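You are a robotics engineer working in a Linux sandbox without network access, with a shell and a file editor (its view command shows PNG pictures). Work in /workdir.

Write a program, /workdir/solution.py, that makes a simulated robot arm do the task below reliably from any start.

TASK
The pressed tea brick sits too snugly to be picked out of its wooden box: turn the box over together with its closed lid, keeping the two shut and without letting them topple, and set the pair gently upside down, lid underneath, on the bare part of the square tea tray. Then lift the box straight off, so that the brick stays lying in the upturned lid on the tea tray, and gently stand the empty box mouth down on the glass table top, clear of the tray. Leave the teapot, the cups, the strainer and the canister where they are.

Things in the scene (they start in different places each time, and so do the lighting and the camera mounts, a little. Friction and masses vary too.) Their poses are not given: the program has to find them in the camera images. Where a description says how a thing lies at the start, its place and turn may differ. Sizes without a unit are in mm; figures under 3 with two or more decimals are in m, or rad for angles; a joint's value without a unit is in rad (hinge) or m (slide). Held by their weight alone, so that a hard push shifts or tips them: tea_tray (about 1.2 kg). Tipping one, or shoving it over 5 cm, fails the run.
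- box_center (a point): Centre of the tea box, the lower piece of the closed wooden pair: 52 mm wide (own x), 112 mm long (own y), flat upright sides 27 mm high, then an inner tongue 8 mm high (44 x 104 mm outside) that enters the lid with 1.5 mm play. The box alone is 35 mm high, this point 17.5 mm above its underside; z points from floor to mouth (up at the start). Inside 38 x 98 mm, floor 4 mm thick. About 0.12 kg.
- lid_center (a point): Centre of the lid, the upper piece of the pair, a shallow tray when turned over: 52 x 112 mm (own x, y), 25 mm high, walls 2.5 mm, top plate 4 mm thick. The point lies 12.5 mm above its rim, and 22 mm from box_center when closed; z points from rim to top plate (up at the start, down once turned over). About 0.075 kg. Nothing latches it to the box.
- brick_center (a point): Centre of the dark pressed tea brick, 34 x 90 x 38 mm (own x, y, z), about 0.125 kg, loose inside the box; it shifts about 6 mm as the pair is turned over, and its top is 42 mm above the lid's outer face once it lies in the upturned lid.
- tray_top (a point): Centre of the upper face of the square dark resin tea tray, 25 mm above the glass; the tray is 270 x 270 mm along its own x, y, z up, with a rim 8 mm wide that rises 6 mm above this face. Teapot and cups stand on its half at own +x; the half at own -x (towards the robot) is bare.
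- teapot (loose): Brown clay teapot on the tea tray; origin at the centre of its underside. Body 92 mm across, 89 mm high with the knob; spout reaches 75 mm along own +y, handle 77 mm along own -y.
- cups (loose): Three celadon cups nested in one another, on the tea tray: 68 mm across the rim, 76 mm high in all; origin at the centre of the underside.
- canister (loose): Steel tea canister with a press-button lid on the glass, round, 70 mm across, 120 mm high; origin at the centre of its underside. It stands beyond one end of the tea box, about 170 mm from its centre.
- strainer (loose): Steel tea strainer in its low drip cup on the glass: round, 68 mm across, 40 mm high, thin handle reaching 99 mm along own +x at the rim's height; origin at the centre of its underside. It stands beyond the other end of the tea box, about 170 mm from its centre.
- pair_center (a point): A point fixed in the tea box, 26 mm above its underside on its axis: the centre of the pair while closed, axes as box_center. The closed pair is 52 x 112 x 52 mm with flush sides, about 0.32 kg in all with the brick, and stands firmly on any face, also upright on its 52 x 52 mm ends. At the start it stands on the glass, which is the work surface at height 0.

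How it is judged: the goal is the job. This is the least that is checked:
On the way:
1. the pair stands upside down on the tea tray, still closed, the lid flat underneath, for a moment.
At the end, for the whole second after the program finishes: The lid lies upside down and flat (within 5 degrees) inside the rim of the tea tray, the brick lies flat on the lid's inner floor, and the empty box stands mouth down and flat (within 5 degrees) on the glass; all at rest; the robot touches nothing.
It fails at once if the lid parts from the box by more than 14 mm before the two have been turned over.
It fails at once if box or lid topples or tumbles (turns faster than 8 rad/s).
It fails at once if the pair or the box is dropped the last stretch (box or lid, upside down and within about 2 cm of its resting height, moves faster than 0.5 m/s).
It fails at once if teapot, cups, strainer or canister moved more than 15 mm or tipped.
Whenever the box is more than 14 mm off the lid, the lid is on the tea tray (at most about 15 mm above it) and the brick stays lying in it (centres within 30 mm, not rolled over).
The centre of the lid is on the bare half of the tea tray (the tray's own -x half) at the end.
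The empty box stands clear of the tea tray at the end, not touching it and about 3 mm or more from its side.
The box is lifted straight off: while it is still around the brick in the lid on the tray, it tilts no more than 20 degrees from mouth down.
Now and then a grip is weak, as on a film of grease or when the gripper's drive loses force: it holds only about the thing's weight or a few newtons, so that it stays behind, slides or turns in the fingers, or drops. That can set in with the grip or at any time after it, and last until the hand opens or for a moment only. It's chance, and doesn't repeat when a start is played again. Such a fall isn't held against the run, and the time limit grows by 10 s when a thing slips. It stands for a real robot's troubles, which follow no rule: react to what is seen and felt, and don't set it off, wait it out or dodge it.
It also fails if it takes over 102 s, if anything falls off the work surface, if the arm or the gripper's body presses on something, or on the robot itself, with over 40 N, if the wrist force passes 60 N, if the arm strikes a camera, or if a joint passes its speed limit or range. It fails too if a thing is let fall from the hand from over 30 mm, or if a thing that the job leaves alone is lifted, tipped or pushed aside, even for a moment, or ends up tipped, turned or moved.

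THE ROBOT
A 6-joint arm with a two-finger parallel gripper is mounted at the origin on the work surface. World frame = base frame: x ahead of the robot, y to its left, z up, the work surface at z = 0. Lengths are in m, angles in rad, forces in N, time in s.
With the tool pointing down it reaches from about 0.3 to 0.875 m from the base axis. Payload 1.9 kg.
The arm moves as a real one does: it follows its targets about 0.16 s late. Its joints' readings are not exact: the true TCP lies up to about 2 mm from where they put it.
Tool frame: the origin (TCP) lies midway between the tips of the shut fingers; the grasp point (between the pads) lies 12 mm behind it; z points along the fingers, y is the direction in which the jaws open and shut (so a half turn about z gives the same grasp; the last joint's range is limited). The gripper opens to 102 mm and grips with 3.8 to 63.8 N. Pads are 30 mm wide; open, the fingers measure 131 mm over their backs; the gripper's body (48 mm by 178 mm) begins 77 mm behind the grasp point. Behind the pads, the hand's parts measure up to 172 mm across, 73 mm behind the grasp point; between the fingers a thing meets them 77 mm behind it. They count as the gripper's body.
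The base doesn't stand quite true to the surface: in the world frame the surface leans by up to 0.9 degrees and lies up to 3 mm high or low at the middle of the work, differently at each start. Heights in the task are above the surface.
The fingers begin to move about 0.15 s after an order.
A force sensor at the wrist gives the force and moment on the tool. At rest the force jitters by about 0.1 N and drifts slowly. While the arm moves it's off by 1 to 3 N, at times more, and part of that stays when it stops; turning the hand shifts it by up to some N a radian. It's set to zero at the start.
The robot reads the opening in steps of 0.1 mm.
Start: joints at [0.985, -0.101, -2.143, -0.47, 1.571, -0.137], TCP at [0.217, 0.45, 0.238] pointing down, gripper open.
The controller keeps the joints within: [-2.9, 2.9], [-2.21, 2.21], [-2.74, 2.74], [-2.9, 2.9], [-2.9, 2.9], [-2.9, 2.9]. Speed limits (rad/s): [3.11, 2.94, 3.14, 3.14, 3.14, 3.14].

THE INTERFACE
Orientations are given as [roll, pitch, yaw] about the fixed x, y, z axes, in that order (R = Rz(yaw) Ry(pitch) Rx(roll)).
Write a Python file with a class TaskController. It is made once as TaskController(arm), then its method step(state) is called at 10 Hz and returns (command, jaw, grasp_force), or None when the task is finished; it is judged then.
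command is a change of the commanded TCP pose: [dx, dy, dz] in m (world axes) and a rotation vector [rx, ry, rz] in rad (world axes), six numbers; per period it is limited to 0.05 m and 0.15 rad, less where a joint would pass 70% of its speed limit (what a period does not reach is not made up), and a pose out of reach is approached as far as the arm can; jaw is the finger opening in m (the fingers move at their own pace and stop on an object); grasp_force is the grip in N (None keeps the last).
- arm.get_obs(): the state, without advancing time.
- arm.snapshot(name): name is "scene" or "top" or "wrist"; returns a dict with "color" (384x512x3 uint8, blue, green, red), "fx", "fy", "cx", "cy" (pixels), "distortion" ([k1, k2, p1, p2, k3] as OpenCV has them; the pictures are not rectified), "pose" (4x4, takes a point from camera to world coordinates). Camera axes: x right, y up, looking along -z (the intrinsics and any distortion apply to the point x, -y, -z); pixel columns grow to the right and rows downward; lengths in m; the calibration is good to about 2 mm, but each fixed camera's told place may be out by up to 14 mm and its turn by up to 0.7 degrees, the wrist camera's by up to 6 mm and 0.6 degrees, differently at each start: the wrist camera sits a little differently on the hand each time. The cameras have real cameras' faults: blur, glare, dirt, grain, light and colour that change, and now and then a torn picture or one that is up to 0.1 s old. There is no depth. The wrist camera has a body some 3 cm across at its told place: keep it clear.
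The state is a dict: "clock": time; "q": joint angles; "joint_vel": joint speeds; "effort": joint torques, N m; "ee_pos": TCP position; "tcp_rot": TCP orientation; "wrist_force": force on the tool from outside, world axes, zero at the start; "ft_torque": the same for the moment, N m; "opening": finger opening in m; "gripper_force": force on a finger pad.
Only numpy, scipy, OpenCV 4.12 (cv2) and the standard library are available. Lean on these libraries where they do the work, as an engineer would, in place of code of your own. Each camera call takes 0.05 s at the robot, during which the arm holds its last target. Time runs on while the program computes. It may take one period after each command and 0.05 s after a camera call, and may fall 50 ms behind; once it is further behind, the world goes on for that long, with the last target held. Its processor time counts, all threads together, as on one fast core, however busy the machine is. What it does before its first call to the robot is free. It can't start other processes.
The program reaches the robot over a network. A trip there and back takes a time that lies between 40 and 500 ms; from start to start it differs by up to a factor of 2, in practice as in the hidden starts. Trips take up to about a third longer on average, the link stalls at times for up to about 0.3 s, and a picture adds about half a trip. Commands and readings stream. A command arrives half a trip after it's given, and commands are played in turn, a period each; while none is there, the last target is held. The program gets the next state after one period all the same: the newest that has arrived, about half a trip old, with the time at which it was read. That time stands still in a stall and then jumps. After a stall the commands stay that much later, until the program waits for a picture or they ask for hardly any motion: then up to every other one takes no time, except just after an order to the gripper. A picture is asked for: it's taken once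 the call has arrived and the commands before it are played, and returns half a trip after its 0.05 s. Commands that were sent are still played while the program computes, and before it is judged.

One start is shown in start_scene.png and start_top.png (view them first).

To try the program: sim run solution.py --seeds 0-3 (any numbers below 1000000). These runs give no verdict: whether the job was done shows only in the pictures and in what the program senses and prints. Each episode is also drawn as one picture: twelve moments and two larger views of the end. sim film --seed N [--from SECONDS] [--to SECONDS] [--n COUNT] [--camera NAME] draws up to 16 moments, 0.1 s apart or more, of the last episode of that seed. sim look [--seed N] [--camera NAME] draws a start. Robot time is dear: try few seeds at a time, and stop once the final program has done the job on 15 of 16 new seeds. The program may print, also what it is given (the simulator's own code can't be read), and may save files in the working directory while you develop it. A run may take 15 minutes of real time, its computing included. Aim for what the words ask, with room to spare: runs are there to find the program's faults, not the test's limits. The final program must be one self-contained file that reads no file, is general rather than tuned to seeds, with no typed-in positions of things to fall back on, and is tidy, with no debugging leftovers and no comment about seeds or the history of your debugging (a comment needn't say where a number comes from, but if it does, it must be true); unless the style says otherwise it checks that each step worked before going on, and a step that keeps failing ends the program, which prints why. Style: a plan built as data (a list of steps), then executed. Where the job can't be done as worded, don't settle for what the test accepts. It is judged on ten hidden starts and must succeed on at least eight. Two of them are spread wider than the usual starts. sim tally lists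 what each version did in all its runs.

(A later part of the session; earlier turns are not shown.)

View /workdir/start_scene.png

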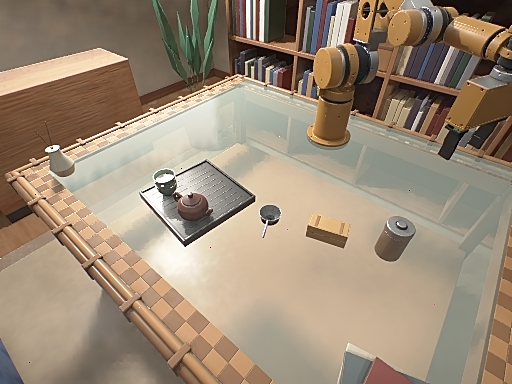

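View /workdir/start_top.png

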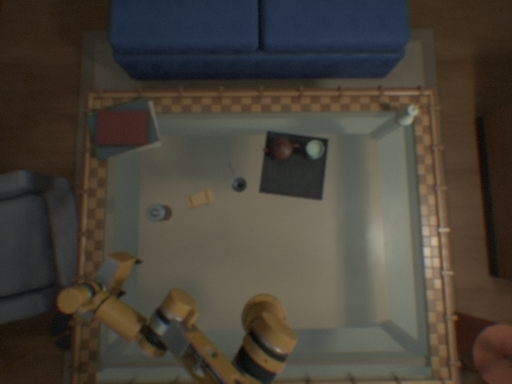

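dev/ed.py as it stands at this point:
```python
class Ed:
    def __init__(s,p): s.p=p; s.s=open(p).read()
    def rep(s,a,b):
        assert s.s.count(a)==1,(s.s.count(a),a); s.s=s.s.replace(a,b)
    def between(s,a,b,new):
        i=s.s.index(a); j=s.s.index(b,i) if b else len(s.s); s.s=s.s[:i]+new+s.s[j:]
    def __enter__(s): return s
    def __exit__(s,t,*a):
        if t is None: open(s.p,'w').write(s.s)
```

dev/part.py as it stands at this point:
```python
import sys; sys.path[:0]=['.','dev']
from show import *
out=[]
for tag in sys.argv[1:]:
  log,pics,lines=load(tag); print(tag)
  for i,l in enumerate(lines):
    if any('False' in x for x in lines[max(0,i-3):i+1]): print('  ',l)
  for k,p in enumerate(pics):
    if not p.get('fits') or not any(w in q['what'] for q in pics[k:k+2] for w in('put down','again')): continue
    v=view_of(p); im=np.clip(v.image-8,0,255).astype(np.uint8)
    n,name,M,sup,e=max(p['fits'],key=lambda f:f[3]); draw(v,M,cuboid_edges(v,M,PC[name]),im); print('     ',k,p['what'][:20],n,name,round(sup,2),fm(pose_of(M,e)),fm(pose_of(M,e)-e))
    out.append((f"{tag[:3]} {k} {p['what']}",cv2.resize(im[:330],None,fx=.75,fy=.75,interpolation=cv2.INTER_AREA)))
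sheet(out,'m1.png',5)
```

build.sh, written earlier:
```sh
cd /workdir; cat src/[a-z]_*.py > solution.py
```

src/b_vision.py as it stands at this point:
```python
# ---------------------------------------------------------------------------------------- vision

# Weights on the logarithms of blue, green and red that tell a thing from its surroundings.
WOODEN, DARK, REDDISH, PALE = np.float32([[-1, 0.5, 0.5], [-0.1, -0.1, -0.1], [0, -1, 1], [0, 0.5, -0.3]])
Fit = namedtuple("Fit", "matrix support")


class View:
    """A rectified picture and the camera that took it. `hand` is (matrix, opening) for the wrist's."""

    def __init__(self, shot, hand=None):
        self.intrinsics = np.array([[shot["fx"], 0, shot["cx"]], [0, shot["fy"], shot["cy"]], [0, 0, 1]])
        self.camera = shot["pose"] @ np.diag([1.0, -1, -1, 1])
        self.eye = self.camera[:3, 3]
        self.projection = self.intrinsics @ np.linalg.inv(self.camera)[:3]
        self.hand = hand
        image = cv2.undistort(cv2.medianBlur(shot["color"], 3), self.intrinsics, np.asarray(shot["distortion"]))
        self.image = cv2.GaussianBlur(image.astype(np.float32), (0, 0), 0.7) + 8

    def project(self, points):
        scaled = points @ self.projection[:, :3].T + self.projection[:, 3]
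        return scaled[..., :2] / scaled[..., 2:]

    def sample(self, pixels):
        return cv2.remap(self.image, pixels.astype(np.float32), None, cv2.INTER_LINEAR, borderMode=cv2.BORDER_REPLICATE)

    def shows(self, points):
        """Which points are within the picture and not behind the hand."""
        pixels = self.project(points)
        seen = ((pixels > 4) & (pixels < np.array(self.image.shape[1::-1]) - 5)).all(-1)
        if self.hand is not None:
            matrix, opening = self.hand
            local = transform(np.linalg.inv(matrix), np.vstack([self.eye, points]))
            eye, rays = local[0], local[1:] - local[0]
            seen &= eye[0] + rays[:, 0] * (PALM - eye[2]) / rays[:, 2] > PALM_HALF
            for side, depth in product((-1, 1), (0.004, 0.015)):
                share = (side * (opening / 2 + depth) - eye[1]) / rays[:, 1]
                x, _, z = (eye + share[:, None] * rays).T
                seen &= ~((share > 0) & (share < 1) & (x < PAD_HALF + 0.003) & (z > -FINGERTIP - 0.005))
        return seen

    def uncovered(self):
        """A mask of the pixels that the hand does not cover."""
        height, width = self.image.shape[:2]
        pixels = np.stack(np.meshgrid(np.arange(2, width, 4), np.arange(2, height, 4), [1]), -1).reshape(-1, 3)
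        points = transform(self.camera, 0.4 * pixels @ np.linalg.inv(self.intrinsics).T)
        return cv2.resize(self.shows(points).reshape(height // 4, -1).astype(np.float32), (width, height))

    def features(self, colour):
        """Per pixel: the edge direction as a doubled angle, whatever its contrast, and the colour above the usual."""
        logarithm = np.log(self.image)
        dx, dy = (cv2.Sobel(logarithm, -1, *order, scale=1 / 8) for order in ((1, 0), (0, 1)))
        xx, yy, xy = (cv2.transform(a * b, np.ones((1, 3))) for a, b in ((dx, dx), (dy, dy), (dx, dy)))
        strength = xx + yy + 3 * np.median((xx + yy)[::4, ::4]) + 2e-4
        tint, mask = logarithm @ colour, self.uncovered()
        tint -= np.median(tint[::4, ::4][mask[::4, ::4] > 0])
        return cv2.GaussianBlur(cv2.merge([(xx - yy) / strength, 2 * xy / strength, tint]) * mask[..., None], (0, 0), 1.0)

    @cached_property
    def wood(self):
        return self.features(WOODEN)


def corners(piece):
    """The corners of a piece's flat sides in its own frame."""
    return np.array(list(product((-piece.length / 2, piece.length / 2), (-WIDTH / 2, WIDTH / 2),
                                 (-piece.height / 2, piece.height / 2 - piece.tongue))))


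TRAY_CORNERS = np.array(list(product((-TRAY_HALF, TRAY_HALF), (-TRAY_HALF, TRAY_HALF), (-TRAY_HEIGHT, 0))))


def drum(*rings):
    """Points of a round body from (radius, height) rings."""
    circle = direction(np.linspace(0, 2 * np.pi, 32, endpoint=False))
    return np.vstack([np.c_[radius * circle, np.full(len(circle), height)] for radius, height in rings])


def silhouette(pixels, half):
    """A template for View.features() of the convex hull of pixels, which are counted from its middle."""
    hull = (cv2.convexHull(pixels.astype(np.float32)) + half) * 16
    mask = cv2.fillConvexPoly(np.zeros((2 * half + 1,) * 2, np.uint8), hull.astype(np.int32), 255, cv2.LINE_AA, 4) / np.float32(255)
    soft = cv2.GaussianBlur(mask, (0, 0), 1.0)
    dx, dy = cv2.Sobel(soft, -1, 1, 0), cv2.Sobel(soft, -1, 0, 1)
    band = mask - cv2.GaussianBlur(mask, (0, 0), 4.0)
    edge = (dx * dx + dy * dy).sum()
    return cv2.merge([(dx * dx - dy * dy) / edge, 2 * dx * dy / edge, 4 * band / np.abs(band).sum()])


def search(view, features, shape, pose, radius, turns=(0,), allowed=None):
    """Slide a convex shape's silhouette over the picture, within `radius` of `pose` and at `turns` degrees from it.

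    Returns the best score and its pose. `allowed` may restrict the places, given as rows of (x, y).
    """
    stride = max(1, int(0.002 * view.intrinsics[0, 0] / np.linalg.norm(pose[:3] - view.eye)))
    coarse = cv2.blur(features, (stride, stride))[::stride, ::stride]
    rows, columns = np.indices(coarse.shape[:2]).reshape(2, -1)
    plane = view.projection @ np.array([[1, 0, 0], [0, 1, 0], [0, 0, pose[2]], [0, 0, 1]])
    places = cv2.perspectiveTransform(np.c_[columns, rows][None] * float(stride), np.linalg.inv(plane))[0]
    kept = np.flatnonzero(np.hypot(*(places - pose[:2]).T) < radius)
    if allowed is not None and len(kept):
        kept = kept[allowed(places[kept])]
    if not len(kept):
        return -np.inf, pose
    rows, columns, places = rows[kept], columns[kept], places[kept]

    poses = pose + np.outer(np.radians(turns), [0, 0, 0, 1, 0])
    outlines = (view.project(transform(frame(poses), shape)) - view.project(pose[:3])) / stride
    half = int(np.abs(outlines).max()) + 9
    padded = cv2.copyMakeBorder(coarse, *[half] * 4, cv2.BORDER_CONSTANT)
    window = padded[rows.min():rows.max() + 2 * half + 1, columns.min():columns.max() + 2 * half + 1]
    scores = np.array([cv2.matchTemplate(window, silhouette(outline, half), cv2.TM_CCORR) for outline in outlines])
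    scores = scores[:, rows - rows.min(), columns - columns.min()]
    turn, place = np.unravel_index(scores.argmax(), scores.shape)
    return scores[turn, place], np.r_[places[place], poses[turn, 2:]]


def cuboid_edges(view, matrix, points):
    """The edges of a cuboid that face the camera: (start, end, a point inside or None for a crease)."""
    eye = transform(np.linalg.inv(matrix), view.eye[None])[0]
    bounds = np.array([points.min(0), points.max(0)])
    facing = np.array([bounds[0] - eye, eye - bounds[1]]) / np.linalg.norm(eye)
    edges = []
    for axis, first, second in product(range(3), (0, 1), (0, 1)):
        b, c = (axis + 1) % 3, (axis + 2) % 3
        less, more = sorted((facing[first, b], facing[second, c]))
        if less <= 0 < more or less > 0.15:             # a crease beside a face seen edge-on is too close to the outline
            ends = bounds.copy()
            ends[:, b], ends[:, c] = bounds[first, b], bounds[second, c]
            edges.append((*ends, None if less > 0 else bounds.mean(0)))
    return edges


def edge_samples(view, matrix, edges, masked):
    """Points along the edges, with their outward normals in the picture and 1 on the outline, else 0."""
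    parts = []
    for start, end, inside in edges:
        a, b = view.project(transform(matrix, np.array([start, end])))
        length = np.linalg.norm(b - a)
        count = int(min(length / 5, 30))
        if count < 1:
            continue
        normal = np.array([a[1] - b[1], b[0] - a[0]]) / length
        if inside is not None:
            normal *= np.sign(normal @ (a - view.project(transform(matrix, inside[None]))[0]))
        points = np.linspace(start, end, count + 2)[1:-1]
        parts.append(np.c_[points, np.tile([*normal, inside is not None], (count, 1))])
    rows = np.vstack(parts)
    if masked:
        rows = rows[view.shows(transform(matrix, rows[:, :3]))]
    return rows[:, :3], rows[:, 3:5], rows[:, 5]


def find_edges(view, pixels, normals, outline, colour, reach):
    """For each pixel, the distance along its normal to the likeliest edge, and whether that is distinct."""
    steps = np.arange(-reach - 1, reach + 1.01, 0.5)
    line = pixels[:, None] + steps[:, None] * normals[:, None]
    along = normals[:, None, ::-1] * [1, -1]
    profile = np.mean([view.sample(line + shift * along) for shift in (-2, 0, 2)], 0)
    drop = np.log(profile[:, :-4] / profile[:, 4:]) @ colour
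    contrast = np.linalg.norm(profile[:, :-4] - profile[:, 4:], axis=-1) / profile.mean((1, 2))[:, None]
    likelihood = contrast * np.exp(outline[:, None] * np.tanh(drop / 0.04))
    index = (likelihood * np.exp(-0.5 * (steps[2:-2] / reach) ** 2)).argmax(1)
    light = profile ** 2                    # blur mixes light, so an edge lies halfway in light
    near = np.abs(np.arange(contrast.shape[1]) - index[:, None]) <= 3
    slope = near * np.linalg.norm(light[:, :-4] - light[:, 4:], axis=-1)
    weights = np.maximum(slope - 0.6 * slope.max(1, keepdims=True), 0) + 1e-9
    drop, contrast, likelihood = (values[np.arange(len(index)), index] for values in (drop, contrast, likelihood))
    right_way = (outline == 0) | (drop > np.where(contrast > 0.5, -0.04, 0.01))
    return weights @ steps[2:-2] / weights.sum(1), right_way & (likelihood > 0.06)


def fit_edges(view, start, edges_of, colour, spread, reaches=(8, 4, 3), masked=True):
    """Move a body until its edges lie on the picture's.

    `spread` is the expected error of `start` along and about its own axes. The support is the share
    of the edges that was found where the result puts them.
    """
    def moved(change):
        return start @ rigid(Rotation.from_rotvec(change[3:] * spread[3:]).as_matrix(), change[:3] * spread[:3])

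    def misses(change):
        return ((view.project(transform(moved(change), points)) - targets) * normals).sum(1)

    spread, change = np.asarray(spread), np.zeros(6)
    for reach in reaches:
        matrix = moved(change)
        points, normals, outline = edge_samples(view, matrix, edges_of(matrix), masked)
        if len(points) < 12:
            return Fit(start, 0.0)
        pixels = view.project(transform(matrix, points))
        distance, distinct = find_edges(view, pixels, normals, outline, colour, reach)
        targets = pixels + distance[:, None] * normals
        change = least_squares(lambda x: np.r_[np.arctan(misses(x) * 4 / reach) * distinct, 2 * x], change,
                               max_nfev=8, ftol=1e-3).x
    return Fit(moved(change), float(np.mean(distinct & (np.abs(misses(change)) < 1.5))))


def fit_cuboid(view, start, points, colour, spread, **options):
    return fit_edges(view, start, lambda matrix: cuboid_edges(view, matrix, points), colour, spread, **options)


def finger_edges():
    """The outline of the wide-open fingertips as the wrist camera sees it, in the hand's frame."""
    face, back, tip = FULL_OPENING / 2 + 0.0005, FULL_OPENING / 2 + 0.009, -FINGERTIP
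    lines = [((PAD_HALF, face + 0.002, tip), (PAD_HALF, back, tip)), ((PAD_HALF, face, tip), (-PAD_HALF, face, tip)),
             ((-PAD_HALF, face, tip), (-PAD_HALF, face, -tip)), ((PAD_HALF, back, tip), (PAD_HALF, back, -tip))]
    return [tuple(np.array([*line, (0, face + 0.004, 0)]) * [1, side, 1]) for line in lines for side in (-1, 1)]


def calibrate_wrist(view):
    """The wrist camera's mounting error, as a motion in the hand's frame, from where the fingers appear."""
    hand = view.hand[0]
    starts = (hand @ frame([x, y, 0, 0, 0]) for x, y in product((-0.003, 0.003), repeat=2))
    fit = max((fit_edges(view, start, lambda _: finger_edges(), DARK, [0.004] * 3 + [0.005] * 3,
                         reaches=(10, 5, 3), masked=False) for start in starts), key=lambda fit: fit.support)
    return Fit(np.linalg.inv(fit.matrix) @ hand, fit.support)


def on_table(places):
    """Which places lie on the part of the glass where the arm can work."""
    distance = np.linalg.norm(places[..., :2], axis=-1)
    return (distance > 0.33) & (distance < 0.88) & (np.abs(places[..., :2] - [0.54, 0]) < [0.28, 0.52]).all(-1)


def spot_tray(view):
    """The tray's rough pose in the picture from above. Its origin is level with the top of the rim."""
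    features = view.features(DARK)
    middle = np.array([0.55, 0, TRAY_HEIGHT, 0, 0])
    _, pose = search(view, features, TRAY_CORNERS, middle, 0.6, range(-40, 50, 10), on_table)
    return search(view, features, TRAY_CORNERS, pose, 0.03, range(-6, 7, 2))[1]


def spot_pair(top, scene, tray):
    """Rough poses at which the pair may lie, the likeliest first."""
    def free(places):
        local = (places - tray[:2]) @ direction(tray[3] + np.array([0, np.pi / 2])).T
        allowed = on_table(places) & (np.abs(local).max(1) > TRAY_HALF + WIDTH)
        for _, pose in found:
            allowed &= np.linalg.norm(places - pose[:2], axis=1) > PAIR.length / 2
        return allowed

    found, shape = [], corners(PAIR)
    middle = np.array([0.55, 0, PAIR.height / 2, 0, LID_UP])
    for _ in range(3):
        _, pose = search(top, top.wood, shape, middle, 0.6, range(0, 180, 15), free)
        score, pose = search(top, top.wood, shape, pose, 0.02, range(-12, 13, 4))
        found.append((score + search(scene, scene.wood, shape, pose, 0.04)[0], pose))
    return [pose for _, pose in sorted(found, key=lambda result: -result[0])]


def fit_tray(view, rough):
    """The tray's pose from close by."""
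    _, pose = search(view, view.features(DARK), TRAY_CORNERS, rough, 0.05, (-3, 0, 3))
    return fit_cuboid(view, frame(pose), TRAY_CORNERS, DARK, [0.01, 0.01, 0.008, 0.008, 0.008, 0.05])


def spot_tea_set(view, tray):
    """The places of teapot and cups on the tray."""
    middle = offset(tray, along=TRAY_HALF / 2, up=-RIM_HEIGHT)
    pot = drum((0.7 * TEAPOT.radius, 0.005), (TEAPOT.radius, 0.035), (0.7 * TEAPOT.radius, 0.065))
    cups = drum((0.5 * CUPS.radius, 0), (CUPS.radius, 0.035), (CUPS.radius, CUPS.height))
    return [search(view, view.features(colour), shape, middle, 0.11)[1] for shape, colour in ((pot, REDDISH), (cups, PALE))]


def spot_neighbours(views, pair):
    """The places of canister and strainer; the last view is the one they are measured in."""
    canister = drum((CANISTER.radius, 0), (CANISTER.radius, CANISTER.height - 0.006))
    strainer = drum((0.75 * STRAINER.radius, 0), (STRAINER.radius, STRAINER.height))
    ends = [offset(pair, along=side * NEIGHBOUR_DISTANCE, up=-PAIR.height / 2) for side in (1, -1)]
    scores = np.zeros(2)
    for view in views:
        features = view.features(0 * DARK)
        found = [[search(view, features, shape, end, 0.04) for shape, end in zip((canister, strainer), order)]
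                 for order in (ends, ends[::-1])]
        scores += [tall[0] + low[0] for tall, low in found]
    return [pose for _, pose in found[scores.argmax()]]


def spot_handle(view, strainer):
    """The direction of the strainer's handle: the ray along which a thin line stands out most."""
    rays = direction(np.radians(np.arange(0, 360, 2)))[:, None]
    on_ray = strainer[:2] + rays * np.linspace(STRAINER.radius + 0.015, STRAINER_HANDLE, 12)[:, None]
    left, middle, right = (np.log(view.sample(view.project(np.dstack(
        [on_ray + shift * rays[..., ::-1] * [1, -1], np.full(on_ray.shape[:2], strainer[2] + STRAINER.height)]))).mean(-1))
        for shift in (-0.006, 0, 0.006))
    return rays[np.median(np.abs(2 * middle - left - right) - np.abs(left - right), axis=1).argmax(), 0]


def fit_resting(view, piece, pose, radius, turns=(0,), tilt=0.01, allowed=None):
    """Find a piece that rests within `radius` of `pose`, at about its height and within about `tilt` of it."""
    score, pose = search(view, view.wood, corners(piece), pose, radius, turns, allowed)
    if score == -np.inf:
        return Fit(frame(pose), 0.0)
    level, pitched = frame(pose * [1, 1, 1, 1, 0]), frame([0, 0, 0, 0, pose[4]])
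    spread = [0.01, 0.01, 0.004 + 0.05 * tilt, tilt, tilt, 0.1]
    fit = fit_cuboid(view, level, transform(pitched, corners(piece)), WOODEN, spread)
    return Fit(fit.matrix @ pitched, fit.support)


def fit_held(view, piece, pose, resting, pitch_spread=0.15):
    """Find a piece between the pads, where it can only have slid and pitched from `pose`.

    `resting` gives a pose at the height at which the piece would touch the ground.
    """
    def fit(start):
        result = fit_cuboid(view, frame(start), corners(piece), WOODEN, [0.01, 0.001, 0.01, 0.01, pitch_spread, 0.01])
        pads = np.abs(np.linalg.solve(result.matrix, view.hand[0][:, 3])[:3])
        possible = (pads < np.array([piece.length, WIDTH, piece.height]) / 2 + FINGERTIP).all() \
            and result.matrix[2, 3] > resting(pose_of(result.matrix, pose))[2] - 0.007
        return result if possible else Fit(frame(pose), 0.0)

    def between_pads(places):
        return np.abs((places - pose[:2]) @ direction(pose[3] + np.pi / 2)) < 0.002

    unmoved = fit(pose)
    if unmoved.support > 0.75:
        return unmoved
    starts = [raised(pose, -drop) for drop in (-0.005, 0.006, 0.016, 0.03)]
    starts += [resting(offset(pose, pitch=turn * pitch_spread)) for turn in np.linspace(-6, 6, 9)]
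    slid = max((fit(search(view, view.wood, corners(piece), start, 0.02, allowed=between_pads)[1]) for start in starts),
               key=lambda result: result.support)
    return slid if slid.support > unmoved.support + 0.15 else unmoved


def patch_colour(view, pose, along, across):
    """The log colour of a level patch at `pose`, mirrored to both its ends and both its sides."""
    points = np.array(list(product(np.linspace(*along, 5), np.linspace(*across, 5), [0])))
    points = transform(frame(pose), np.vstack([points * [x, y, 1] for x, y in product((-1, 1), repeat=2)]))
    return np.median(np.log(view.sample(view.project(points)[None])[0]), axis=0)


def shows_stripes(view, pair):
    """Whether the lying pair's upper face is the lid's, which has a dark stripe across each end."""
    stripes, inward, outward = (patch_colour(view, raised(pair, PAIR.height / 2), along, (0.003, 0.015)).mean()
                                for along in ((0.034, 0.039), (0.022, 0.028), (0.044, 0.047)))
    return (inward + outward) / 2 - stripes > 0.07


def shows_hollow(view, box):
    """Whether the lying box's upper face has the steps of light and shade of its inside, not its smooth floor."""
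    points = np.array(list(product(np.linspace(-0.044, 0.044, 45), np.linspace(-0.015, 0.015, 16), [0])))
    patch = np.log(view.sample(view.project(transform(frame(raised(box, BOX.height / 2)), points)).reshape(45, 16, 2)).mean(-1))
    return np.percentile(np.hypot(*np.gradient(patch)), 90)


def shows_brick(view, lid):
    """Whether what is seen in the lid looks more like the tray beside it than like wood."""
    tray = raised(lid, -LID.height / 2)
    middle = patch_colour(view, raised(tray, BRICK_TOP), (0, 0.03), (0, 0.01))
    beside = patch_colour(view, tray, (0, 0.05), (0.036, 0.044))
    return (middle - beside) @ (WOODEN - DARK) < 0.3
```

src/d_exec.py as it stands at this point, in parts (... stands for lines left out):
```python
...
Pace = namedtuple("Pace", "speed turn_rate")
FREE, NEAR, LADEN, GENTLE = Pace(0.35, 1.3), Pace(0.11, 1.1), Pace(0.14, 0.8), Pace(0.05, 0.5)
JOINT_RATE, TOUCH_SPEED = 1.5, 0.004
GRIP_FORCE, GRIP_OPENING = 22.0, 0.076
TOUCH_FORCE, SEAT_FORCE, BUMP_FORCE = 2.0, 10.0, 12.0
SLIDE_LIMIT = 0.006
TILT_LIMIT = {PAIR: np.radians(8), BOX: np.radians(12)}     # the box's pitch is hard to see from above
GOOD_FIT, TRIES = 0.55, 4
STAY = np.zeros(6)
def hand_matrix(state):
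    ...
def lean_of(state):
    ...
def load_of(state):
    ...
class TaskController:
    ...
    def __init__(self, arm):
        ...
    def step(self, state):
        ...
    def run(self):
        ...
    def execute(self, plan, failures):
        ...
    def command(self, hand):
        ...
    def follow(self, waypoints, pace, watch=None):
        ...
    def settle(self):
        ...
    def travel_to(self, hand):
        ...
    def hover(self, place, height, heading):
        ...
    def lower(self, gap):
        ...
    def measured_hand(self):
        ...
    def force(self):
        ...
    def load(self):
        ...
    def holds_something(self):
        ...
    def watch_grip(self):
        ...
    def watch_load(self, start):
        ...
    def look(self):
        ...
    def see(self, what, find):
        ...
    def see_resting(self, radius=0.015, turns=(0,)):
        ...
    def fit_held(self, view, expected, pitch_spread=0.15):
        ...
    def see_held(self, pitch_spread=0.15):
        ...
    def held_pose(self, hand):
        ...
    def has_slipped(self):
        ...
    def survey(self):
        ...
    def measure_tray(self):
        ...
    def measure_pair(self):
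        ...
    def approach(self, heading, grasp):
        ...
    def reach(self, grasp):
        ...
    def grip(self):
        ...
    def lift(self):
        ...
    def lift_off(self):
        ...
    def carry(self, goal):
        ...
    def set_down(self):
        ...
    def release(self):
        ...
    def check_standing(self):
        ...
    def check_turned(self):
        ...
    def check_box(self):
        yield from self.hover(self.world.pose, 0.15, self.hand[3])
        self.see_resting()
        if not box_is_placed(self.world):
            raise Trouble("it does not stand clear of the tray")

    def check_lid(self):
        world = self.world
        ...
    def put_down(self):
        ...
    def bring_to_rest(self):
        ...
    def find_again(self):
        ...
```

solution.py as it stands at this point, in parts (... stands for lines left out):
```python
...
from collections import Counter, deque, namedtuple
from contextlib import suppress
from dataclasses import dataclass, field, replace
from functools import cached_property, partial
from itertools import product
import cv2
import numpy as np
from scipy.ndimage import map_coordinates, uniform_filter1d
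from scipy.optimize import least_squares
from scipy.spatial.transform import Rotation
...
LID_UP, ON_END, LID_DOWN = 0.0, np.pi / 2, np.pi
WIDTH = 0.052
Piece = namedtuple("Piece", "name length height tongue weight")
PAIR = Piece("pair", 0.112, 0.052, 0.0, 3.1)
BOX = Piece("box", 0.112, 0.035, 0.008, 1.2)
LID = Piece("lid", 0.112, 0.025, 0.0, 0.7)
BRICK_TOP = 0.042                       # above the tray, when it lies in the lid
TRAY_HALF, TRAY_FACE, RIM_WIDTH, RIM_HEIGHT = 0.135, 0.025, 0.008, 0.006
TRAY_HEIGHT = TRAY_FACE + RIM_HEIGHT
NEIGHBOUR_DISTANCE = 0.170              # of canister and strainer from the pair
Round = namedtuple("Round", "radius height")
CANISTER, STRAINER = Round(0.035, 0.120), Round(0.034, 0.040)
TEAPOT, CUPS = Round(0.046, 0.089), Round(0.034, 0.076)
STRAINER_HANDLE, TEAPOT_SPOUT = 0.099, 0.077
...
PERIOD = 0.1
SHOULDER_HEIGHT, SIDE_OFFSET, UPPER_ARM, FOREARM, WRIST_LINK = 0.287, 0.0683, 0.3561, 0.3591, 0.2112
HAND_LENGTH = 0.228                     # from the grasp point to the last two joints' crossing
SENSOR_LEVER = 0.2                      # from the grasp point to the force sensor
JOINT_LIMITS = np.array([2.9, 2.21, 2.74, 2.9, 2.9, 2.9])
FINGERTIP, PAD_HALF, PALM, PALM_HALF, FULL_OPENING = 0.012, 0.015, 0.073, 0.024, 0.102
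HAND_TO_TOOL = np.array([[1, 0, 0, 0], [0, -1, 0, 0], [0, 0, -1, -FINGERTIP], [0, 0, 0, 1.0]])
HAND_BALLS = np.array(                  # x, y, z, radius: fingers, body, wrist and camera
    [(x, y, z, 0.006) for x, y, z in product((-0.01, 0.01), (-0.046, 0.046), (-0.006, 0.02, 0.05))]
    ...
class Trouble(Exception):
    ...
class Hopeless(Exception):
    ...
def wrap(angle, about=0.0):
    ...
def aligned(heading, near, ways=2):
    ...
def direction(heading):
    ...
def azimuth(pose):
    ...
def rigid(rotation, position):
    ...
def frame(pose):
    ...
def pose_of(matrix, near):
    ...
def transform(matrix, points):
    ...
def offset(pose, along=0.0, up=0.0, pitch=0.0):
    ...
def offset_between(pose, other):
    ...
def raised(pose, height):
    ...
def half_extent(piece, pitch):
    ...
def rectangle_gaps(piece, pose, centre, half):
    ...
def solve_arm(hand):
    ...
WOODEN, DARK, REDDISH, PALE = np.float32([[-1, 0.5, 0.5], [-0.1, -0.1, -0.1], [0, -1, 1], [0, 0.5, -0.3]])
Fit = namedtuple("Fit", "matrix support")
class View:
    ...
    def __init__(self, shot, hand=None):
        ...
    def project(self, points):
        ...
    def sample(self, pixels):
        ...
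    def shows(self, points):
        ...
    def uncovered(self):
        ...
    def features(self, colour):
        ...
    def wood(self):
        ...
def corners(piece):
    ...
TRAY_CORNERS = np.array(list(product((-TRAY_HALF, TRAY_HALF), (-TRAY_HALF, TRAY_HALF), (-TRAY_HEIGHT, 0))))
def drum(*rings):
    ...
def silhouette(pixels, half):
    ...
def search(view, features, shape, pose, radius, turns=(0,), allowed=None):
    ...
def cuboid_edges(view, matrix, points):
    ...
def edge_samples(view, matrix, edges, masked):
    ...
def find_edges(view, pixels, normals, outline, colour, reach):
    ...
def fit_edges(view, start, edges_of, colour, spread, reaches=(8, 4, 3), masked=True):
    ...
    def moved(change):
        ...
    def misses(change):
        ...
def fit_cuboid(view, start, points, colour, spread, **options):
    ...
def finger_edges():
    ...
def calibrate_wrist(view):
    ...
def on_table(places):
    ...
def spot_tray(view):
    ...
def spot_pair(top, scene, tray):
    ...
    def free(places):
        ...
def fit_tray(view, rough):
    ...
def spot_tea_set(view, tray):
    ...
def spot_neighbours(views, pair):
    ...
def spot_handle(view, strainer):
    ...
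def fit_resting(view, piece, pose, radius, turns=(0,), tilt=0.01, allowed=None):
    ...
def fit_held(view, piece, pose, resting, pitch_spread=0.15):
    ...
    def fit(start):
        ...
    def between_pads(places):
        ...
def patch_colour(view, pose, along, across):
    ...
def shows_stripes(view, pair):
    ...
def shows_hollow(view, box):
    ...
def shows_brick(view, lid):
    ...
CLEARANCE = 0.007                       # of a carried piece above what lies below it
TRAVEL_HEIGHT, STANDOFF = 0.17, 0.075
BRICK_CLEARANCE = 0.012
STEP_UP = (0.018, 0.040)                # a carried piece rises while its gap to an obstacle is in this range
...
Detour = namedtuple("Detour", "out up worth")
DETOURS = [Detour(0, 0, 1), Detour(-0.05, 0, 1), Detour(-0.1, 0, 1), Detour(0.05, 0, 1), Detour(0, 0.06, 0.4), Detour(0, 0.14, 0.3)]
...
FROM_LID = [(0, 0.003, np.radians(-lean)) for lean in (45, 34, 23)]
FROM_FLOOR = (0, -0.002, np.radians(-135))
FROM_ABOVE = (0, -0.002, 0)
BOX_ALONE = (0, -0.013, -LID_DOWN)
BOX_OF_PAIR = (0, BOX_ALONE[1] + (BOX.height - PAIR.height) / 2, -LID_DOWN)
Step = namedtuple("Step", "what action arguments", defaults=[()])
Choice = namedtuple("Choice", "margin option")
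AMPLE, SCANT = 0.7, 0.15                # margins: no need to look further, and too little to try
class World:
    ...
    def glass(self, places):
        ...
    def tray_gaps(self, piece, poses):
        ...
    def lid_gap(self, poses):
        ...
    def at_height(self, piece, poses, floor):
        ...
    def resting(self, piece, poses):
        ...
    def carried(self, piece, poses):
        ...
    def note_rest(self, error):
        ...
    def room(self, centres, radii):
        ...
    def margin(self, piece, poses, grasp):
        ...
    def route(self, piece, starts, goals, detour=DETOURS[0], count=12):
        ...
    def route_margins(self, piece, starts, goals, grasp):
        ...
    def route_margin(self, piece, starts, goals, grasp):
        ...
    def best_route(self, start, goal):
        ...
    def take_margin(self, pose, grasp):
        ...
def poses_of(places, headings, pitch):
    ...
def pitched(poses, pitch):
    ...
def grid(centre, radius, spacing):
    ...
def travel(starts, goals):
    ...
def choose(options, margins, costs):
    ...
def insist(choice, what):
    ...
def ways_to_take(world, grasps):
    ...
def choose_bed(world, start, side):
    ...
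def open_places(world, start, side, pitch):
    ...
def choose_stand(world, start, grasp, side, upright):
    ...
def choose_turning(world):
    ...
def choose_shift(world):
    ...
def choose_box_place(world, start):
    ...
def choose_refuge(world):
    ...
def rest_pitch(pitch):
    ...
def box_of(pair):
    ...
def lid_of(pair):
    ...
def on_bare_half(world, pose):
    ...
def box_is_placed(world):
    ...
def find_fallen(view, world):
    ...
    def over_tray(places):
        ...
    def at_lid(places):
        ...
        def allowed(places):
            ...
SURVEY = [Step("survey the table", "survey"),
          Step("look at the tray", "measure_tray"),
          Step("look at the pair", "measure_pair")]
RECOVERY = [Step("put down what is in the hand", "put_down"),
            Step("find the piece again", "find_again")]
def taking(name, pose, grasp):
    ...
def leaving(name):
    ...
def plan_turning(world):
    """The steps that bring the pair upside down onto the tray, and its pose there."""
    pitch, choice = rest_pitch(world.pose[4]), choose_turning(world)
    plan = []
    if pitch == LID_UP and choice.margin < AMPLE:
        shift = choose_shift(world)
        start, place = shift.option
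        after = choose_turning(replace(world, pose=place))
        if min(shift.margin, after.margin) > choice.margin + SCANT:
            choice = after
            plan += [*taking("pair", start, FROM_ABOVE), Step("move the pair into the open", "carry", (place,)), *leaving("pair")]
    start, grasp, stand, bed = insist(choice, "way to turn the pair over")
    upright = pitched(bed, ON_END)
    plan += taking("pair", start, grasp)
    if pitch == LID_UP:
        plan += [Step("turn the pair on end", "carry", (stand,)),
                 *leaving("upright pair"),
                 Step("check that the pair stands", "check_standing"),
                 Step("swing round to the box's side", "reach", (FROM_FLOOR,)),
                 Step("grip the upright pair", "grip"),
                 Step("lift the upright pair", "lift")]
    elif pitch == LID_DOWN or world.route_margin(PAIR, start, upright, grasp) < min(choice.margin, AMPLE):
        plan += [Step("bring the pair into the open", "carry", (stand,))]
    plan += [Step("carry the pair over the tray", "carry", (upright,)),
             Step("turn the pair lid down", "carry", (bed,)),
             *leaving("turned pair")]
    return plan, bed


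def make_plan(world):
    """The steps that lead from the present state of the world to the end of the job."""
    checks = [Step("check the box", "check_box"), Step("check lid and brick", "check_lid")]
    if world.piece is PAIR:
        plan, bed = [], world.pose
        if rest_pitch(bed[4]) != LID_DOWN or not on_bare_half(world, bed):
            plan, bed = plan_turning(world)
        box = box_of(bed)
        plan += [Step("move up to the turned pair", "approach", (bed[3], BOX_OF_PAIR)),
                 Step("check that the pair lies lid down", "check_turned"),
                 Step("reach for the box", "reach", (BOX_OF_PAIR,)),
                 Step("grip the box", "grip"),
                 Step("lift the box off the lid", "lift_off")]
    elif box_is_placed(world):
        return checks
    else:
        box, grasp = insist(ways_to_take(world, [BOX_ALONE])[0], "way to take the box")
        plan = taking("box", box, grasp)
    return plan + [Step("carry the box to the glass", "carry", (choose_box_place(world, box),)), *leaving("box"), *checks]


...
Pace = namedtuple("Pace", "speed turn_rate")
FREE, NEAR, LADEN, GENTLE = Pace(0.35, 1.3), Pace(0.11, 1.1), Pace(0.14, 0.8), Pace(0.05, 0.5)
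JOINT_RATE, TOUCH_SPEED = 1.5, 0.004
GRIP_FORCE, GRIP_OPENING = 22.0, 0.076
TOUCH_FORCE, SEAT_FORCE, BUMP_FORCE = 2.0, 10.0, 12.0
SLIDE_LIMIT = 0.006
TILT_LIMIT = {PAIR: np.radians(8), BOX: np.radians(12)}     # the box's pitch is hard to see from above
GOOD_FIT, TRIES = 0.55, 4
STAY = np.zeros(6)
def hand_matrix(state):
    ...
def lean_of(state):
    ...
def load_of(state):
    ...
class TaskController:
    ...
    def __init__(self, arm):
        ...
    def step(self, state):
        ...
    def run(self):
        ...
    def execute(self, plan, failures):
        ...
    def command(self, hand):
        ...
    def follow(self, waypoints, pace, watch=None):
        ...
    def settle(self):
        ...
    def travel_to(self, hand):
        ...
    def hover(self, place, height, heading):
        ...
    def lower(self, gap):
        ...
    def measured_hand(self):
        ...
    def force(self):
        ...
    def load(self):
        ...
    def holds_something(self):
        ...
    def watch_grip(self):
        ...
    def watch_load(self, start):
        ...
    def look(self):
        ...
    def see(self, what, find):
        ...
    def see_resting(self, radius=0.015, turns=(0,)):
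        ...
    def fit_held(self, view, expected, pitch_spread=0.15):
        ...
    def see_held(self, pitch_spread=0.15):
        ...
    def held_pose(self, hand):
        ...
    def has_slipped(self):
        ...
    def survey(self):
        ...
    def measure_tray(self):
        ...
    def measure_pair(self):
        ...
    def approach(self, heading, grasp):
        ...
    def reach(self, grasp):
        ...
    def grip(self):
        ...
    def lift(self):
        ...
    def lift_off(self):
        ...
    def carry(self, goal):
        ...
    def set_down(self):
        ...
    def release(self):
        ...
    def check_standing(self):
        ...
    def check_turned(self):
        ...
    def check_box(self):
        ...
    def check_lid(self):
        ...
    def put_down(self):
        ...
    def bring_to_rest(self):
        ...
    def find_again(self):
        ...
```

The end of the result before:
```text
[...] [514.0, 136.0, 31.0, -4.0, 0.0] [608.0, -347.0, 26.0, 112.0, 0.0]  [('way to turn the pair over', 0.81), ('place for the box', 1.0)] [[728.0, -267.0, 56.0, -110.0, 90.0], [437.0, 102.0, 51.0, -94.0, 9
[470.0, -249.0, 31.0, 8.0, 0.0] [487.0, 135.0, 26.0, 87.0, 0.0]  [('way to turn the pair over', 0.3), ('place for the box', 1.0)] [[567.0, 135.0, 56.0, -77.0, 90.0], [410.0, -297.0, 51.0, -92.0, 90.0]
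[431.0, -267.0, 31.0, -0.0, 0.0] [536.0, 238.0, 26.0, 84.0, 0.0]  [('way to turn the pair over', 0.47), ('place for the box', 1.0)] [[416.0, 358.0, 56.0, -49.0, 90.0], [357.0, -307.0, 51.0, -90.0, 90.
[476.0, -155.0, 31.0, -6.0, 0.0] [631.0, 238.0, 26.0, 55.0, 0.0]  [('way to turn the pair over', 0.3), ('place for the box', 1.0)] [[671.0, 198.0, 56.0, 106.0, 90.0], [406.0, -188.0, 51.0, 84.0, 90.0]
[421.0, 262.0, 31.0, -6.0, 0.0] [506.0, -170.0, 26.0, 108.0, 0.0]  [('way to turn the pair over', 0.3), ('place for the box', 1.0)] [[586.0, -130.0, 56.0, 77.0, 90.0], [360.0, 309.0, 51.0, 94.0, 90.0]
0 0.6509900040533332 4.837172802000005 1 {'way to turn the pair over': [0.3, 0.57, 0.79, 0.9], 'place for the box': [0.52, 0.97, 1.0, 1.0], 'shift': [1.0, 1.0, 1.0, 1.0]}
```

```bash
cd /workdir; python3 - <<'E'
import sys; sys.path.insert(0,'dev')
from ed import Ed
with Ed('src/b_vision.py') as e: e.rep("np.gradient(patch)), 90)","np.gradient(patch)), 90) > 0.045")
with Ed('src/d_exec.py') as e:
    e.rep('''            raise Trouble("it does not stand clear of the tray")
''','''            raise Trouble("it does not stand clear of the tray")
        if shows_hollow(self.view, self.world.pose):
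            raise Hopeless("the box seems to have fallen mouth up, and the program cannot turn the empty box")
''')
E
sh dev/build.sh; cat > dev/inject.json <<'E'
{"4a119d":["turn the pair on end",9,1,0.0535],"5d02f2":["turn the pair on end",14,1,0.0535],"7f3abe":["carry the box to the glass",2,3,0.056],"8297ec":["lift the box off the lid",5,999,0.0525]}
E
sim run dev/inj.py --seeds 3-4;  sim run dev/inj.py --seeds 10-11; python3 dev/part.py 4a119d 7f3abe 5d02f2 8297ec
```

View /workdir/m1.png

```text
seed 3: ran (63.04 s, 1.36 s of it while the program computed)
  peaks (forces smoothed over 0.04 s; joint_speed as a share of its limit): {'wrist_N': 12.18, 'joint_speed': 0.47}
  printed:
    tag 4a119d
    14.0 inject ['turn the pair on end', 9, 1, 0.0535]
    14.5 s: could not turn the pair on end: its weight has left the hand
    61.5 s: done
seed 4: ran (68.33 s, 2.08 s of it while the program computed)
  peaks (forces smoothed over 0.04 s; joint_speed as a share of its limit): {'wrist_N': 12.71, 'joint_speed': 0.43}
  printed:
    tag 7f3abe
    22.2 s: could not lift the upright pair: the grip has gone weak
    49.1 inject ['carry the box to the glass', 2, 3, 0.056]
    49.8 s: could not carry the box to the glass: it has left the fingers
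    66.8 s: done
seed 3 drawn, picture: /workdir/pics/film_31_3.png
seed 4 drawn, picture: /workdir/pics/film_31_4.png
2 run
seed 10: ran (46.12 s, 2.26 s of it while the program computed)
  peaks (forces smoothed over 0.04 s; joint_speed as a share of its limit): {'wrist_N': 26.79, 'joint_speed': 0.46}
  printed:
    tag 5d02f2
    14.2 inject ['turn the pair on end', 14, 1, 0.0535]
    14.8 s: could not turn the pair on end: its weight has left the hand
    29.7 s: could not move up to the pair: the pair is not seen where it should be
    34.6 s: could not move up to the pair: the pair is not seen where it should be
    39.4 s: could not move up to the pair: the pair is not seen where it should be
    44.3 s: could not move up to the pair: the pair is not seen where it should be
    44.3 s: stopped, because the step 'move up to the pair' failed 4 times
seed 11: ran (65.25 s, 1.27 s of it while the program computed)
  peaks (forces smoothed over 0.04 s; joint_speed as a share of its limit): {'wrist_N': 8.74, 'joint_speed': 0.47}
  printed:
    tag 8297ec
    38.2 inject ['lift the box off the lid', 5, 999, 0.0525]
    39.2 s: could not lift the box off the lid: the hand bears -0.6 N instead of 1.2 N
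    63.6 s: done
seed 10 drawn, picture: /workdir/pics/film_33_10.png
seed 11 drawn, picture: /workdir/pics/film_33_11.png
2 run
4a119d
    14.5 turn the pair on end               False [678.8, 124.9, 23.8, 90.5, 0.0] Fz 0.1
    18.3 put down what is in the hand       True [596.2, 100.1, 26.9, 94.8, 0.0] Fz 0.1
    20.4 find the piece again               True [595.8, 95.8, 24.7, 94.1, 0.0] Fz -0.1
    22.4 move up to the pair                True [595.5, 93.8, 25.2, 94.5, 0.0] Fz 0.0
      6 grip the pair fit_held pair 0.98 [678.5, 124.8, 24.4, 90.5, 0.1] [-0.4, -0.6, 0.7, -0.0, 0.2]
      7 put down what is in  fit_held pair 0.88 [596.5, 96.3, 43.7, 95.0, 20.2] [1.1, -6.4, -20.8, -0.1, -27.5]
      8 put down what is in  fit_held pair 0.87 [595.4, 99.3, 38.7, 94.7, 16.8] [0.2, -3.3, -25.6, -0.4, -30.9]
      9 put down what is in  fit_held pair 0.92 [595.9, 97.1, 26.3, 94.8, 6.1] [-0.2, -3.1, -0.7, 0.1, 6.2]
      10 find the piece again fit_resting pair 0.89 [595.8, 95.8, 24.8, 94.1, 1.8] [-0.4, -4.4, 0.0, -0.7, 1.8]
7f3abe
    22.2 lift the upright pair              False [466.2, -187.2, 58.6, -111.8, 90.0] Fz -0.6
    22.9 put down what is in the hand       True [466.2, -187.2, 58.6, -111.8, 90.0] Fz -0.7
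    25.4 find the piece again               True [467.3, -188.0, 58.2, -112.0, 90.0] Fz -0.3
    27.4 move up to the pair                True [466.4, -189.0, 59.8, -111.7, 90.0] Fz -0.6
    49.8 carry the box to the glass         False [521.6, 198.6, 97.9, -94.1, 180.0] Fz -0.3
    50.7 put down what is in the hand       True [460.2, 234.3, 91.3, -94.5, 180.0] Fz -0.4
    52.5 find the piece again               True [523.4, 200.1, 67.5, -94.3, 180.0] Fz -0.3
    54.0 move up to the box                 True [521.8, 197.3, 65.8, -94.0, 180.0] Fz -0.3
      10 grip the upright pai fit_held pair 0.73 [465.9, -189.6, 58.3, -111.4, 89.7] [-1.3, -5.1, -1.2, 0.4, -0.2]
      11 put down what is in  fit_held pair 0.72 [465.1, -191.5, 58.4, -111.6, 88.1] [-1.1, -4.3, -0.2, 0.2, -1.9]
      12 find the piece again fit_resting pair 1.0 [467.3, -188.0, 55.7, -202.0, 90.2] [1.1, -0.8, -2.4, -90.3, 0.2]
      21 lift the box off the fit_held box 0.88 [522.2, 197.1, 97.9, -94.2, 180.2] [0.5, -1.5, -0.0, -0.1, 0.2]
      22 find the piece again fit_resting box 0.97 [523.4, 200.1, 67.5, -94.3, 178.8] [63.2, -34.1, 5.8, 0.2, -1.2]
5d02f2
    14.8 turn the pair on end               False [634.9, -312.8, 20.9, -118.7, 0.0] Fz 0.2
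    23.9 put down what is in the hand       True [610.5, -201.5, 55.0, -109.9, 90.0] Fz -0.0
    27.7 find the piece again               True [609.4, -203.4, 53.5, -106.4, 90.0] Fz -0.1
    29.7 move up to the pair                False [609.4, -203.4, 53.5, -106.4, 90.0] Fz -0.3
    30.3 put down what is in the hand       True [609.4, -203.4, 53.5, -106.4, 90.0] Fz -0.3
    32.5 find the piece again               True [610.1, -202.9, 53.5, -110.0, 90.0] Fz -0.3
    34.6 move up to the pair                False [610.1, -202.9, 53.5, -110.0, 90.0] Fz -0.1
    35.1 put down what is in the hand       True [610.1, -202.9, 53.5, -110.0, 90.0] Fz -0.0
    37.3 find the piece again               True [609.1, -203.2, 53.5, -107.8, 90.0] Fz 0.3
    39.4 move up to the pair                False [609.1, -203.2, 53.5, -107.8, 90.0] Fz -0.2
    39.9 put down what is in the hand       True [609.1, -203.2, 53.5, -107.8, 90.0] Fz -0.1
    42.1 find the piece again               True [608.9, -204.1, 53.5, -110.0, 90.0] Fz -0.1
      6 grip the pair fit_held pair 0.81 [634.7, -315.0, 19.0, -118.4, 0.0] [-1.2, -4.0, -4.0, 0.2, 0.1]
      7 put down what is in  fit_held pair 0.79 [603.5, -206.7, 60.9, -109.3, 71.2] [1.3, 2.0, -4.0, 0.2, -3.5]
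      8 put down what is in  fit_held pair 0.84 [607.8, -205.5, 55.1, -109.8, 81.3] [2.5, 5.6, -4.4, 0.0, -8.8]
      9 put down what is in  fit_held pair 0.85 [607.6, -206.1, 55.5, -109.8, 82.0] [2.3, 5.0, -4.0, 0.0, -8.2]
      10 put down what is in  fit_held pair 0.75 [610.8, -201.9, 53.6, -109.9, 80.0] [2.0, 4.8, -3.5, -0.1, -10.2]
      11 put down what is in  fit_held pair 0.75 [610.8, -201.7, 53.6, -109.9, 79.9] [2.0, 4.9, -3.6, -0.1, -10.3]
      12 put down what is in  fit_held pair 0.92 [610.6, -201.4, 55.2, -109.9, 89.0] [0.1, 0.1, 0.1, 0.1, -1.1]
      13 find the piece again fit_resting pair 0.6 [609.4, -203.4, 56.1, -196.4, 89.7] [-1.1, -1.9, 2.5, -86.5, -0.3]
      15 move up to the pair fit_resting pair 0.3 [610.2, -203.2, 53.9, -106.0, 89.8] [0.8, 0.2, 0.3, 0.4, -0.2]
      16 find the piece again fit_resting pair 0.58 [610.1, -202.9, 62.4, -110.0, 90.4] [0.7, 0.5, 8.8, -3.6, 0.4]
      18 move up to the pair fit_resting pair 0.28 [611.1, -202.2, 54.3, -104.1, 90.0] [1.0, 0.7, 0.7, 5.9, -0.0]
      19 find the piece again fit_resting pair 0.7 [609.1, -203.2, 59.5, -197.8, 89.3] [-1.0, -0.3, 5.9, -87.7, -0.7]
      21 move up to the pair fit_resting pair 0.31 [610.2, -203.0, 53.6, -103.4, 89.9] [1.1, 0.2, 0.1, 4.4, -0.1]
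      22 find the piece again fit_resting pair 0.56 [608.9, -204.1, 55.6, -110.0, 91.2] [-0.2, -0.9, 2.1, -2.3, 1.2]
8297ec
    39.2 lift the box off the lid           False [544.2, 190.6, 56.1, -96.3, 180.0] Fz 0.5
    46.6 put down what is in the hand       True [545.3, 190.6, 55.4, -96.7, 180.0] Fz -0.6
    48.9 find the piece again               True [542.6, 188.5, 60.7, -96.2, 180.0] Fz 0.7
    50.4 move up to the box                 True [544.5, 190.6, 57.0, -96.5, 180.0] Fz 0.1
      16 grip the box fit_held pair 1.0 [544.5, 190.6, 46.5, -96.4, 179.7] [0.3, -0.2, -2.7, -0.1, -0.2]
      17 put down what is in  fit_held box 0.72 [543.9, 183.2, 84.7, -96.7, 225.5] [-0.3, -7.4, -7.9, -0.4, 45.5]
      18 put down what is in  fit_held box 0.7 [544.3, 187.5, 78.1, -96.7, 212.9] [0.2, -3.1, -14.7, -0.3, 32.9]
      19 put down what is in  fit_held box 1.0 [545.3, 190.5, 55.1, -96.7, 179.7] [0.7, 2.7, 2.2, -0.1, -0.2]
      20 put down what is in  fit_held box 1.0 [545.3, 190.6, 55.3, -96.7, 180.0] [0.7, 2.7, 6.0, 0.0, 0.1]
      21 put down what is in  fit_held box 1.0 [545.3, 190.6, 55.4, -96.7, 180.1] [0.7, 2.7, 6.1, 0.0, 0.2]
      22 find the piece again fit_resting box 1.0 [542.6, 188.5, 60.7, -96.2, 181.3] [-2.6, -2.1, -20.2, 0.5, 1.3]
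```

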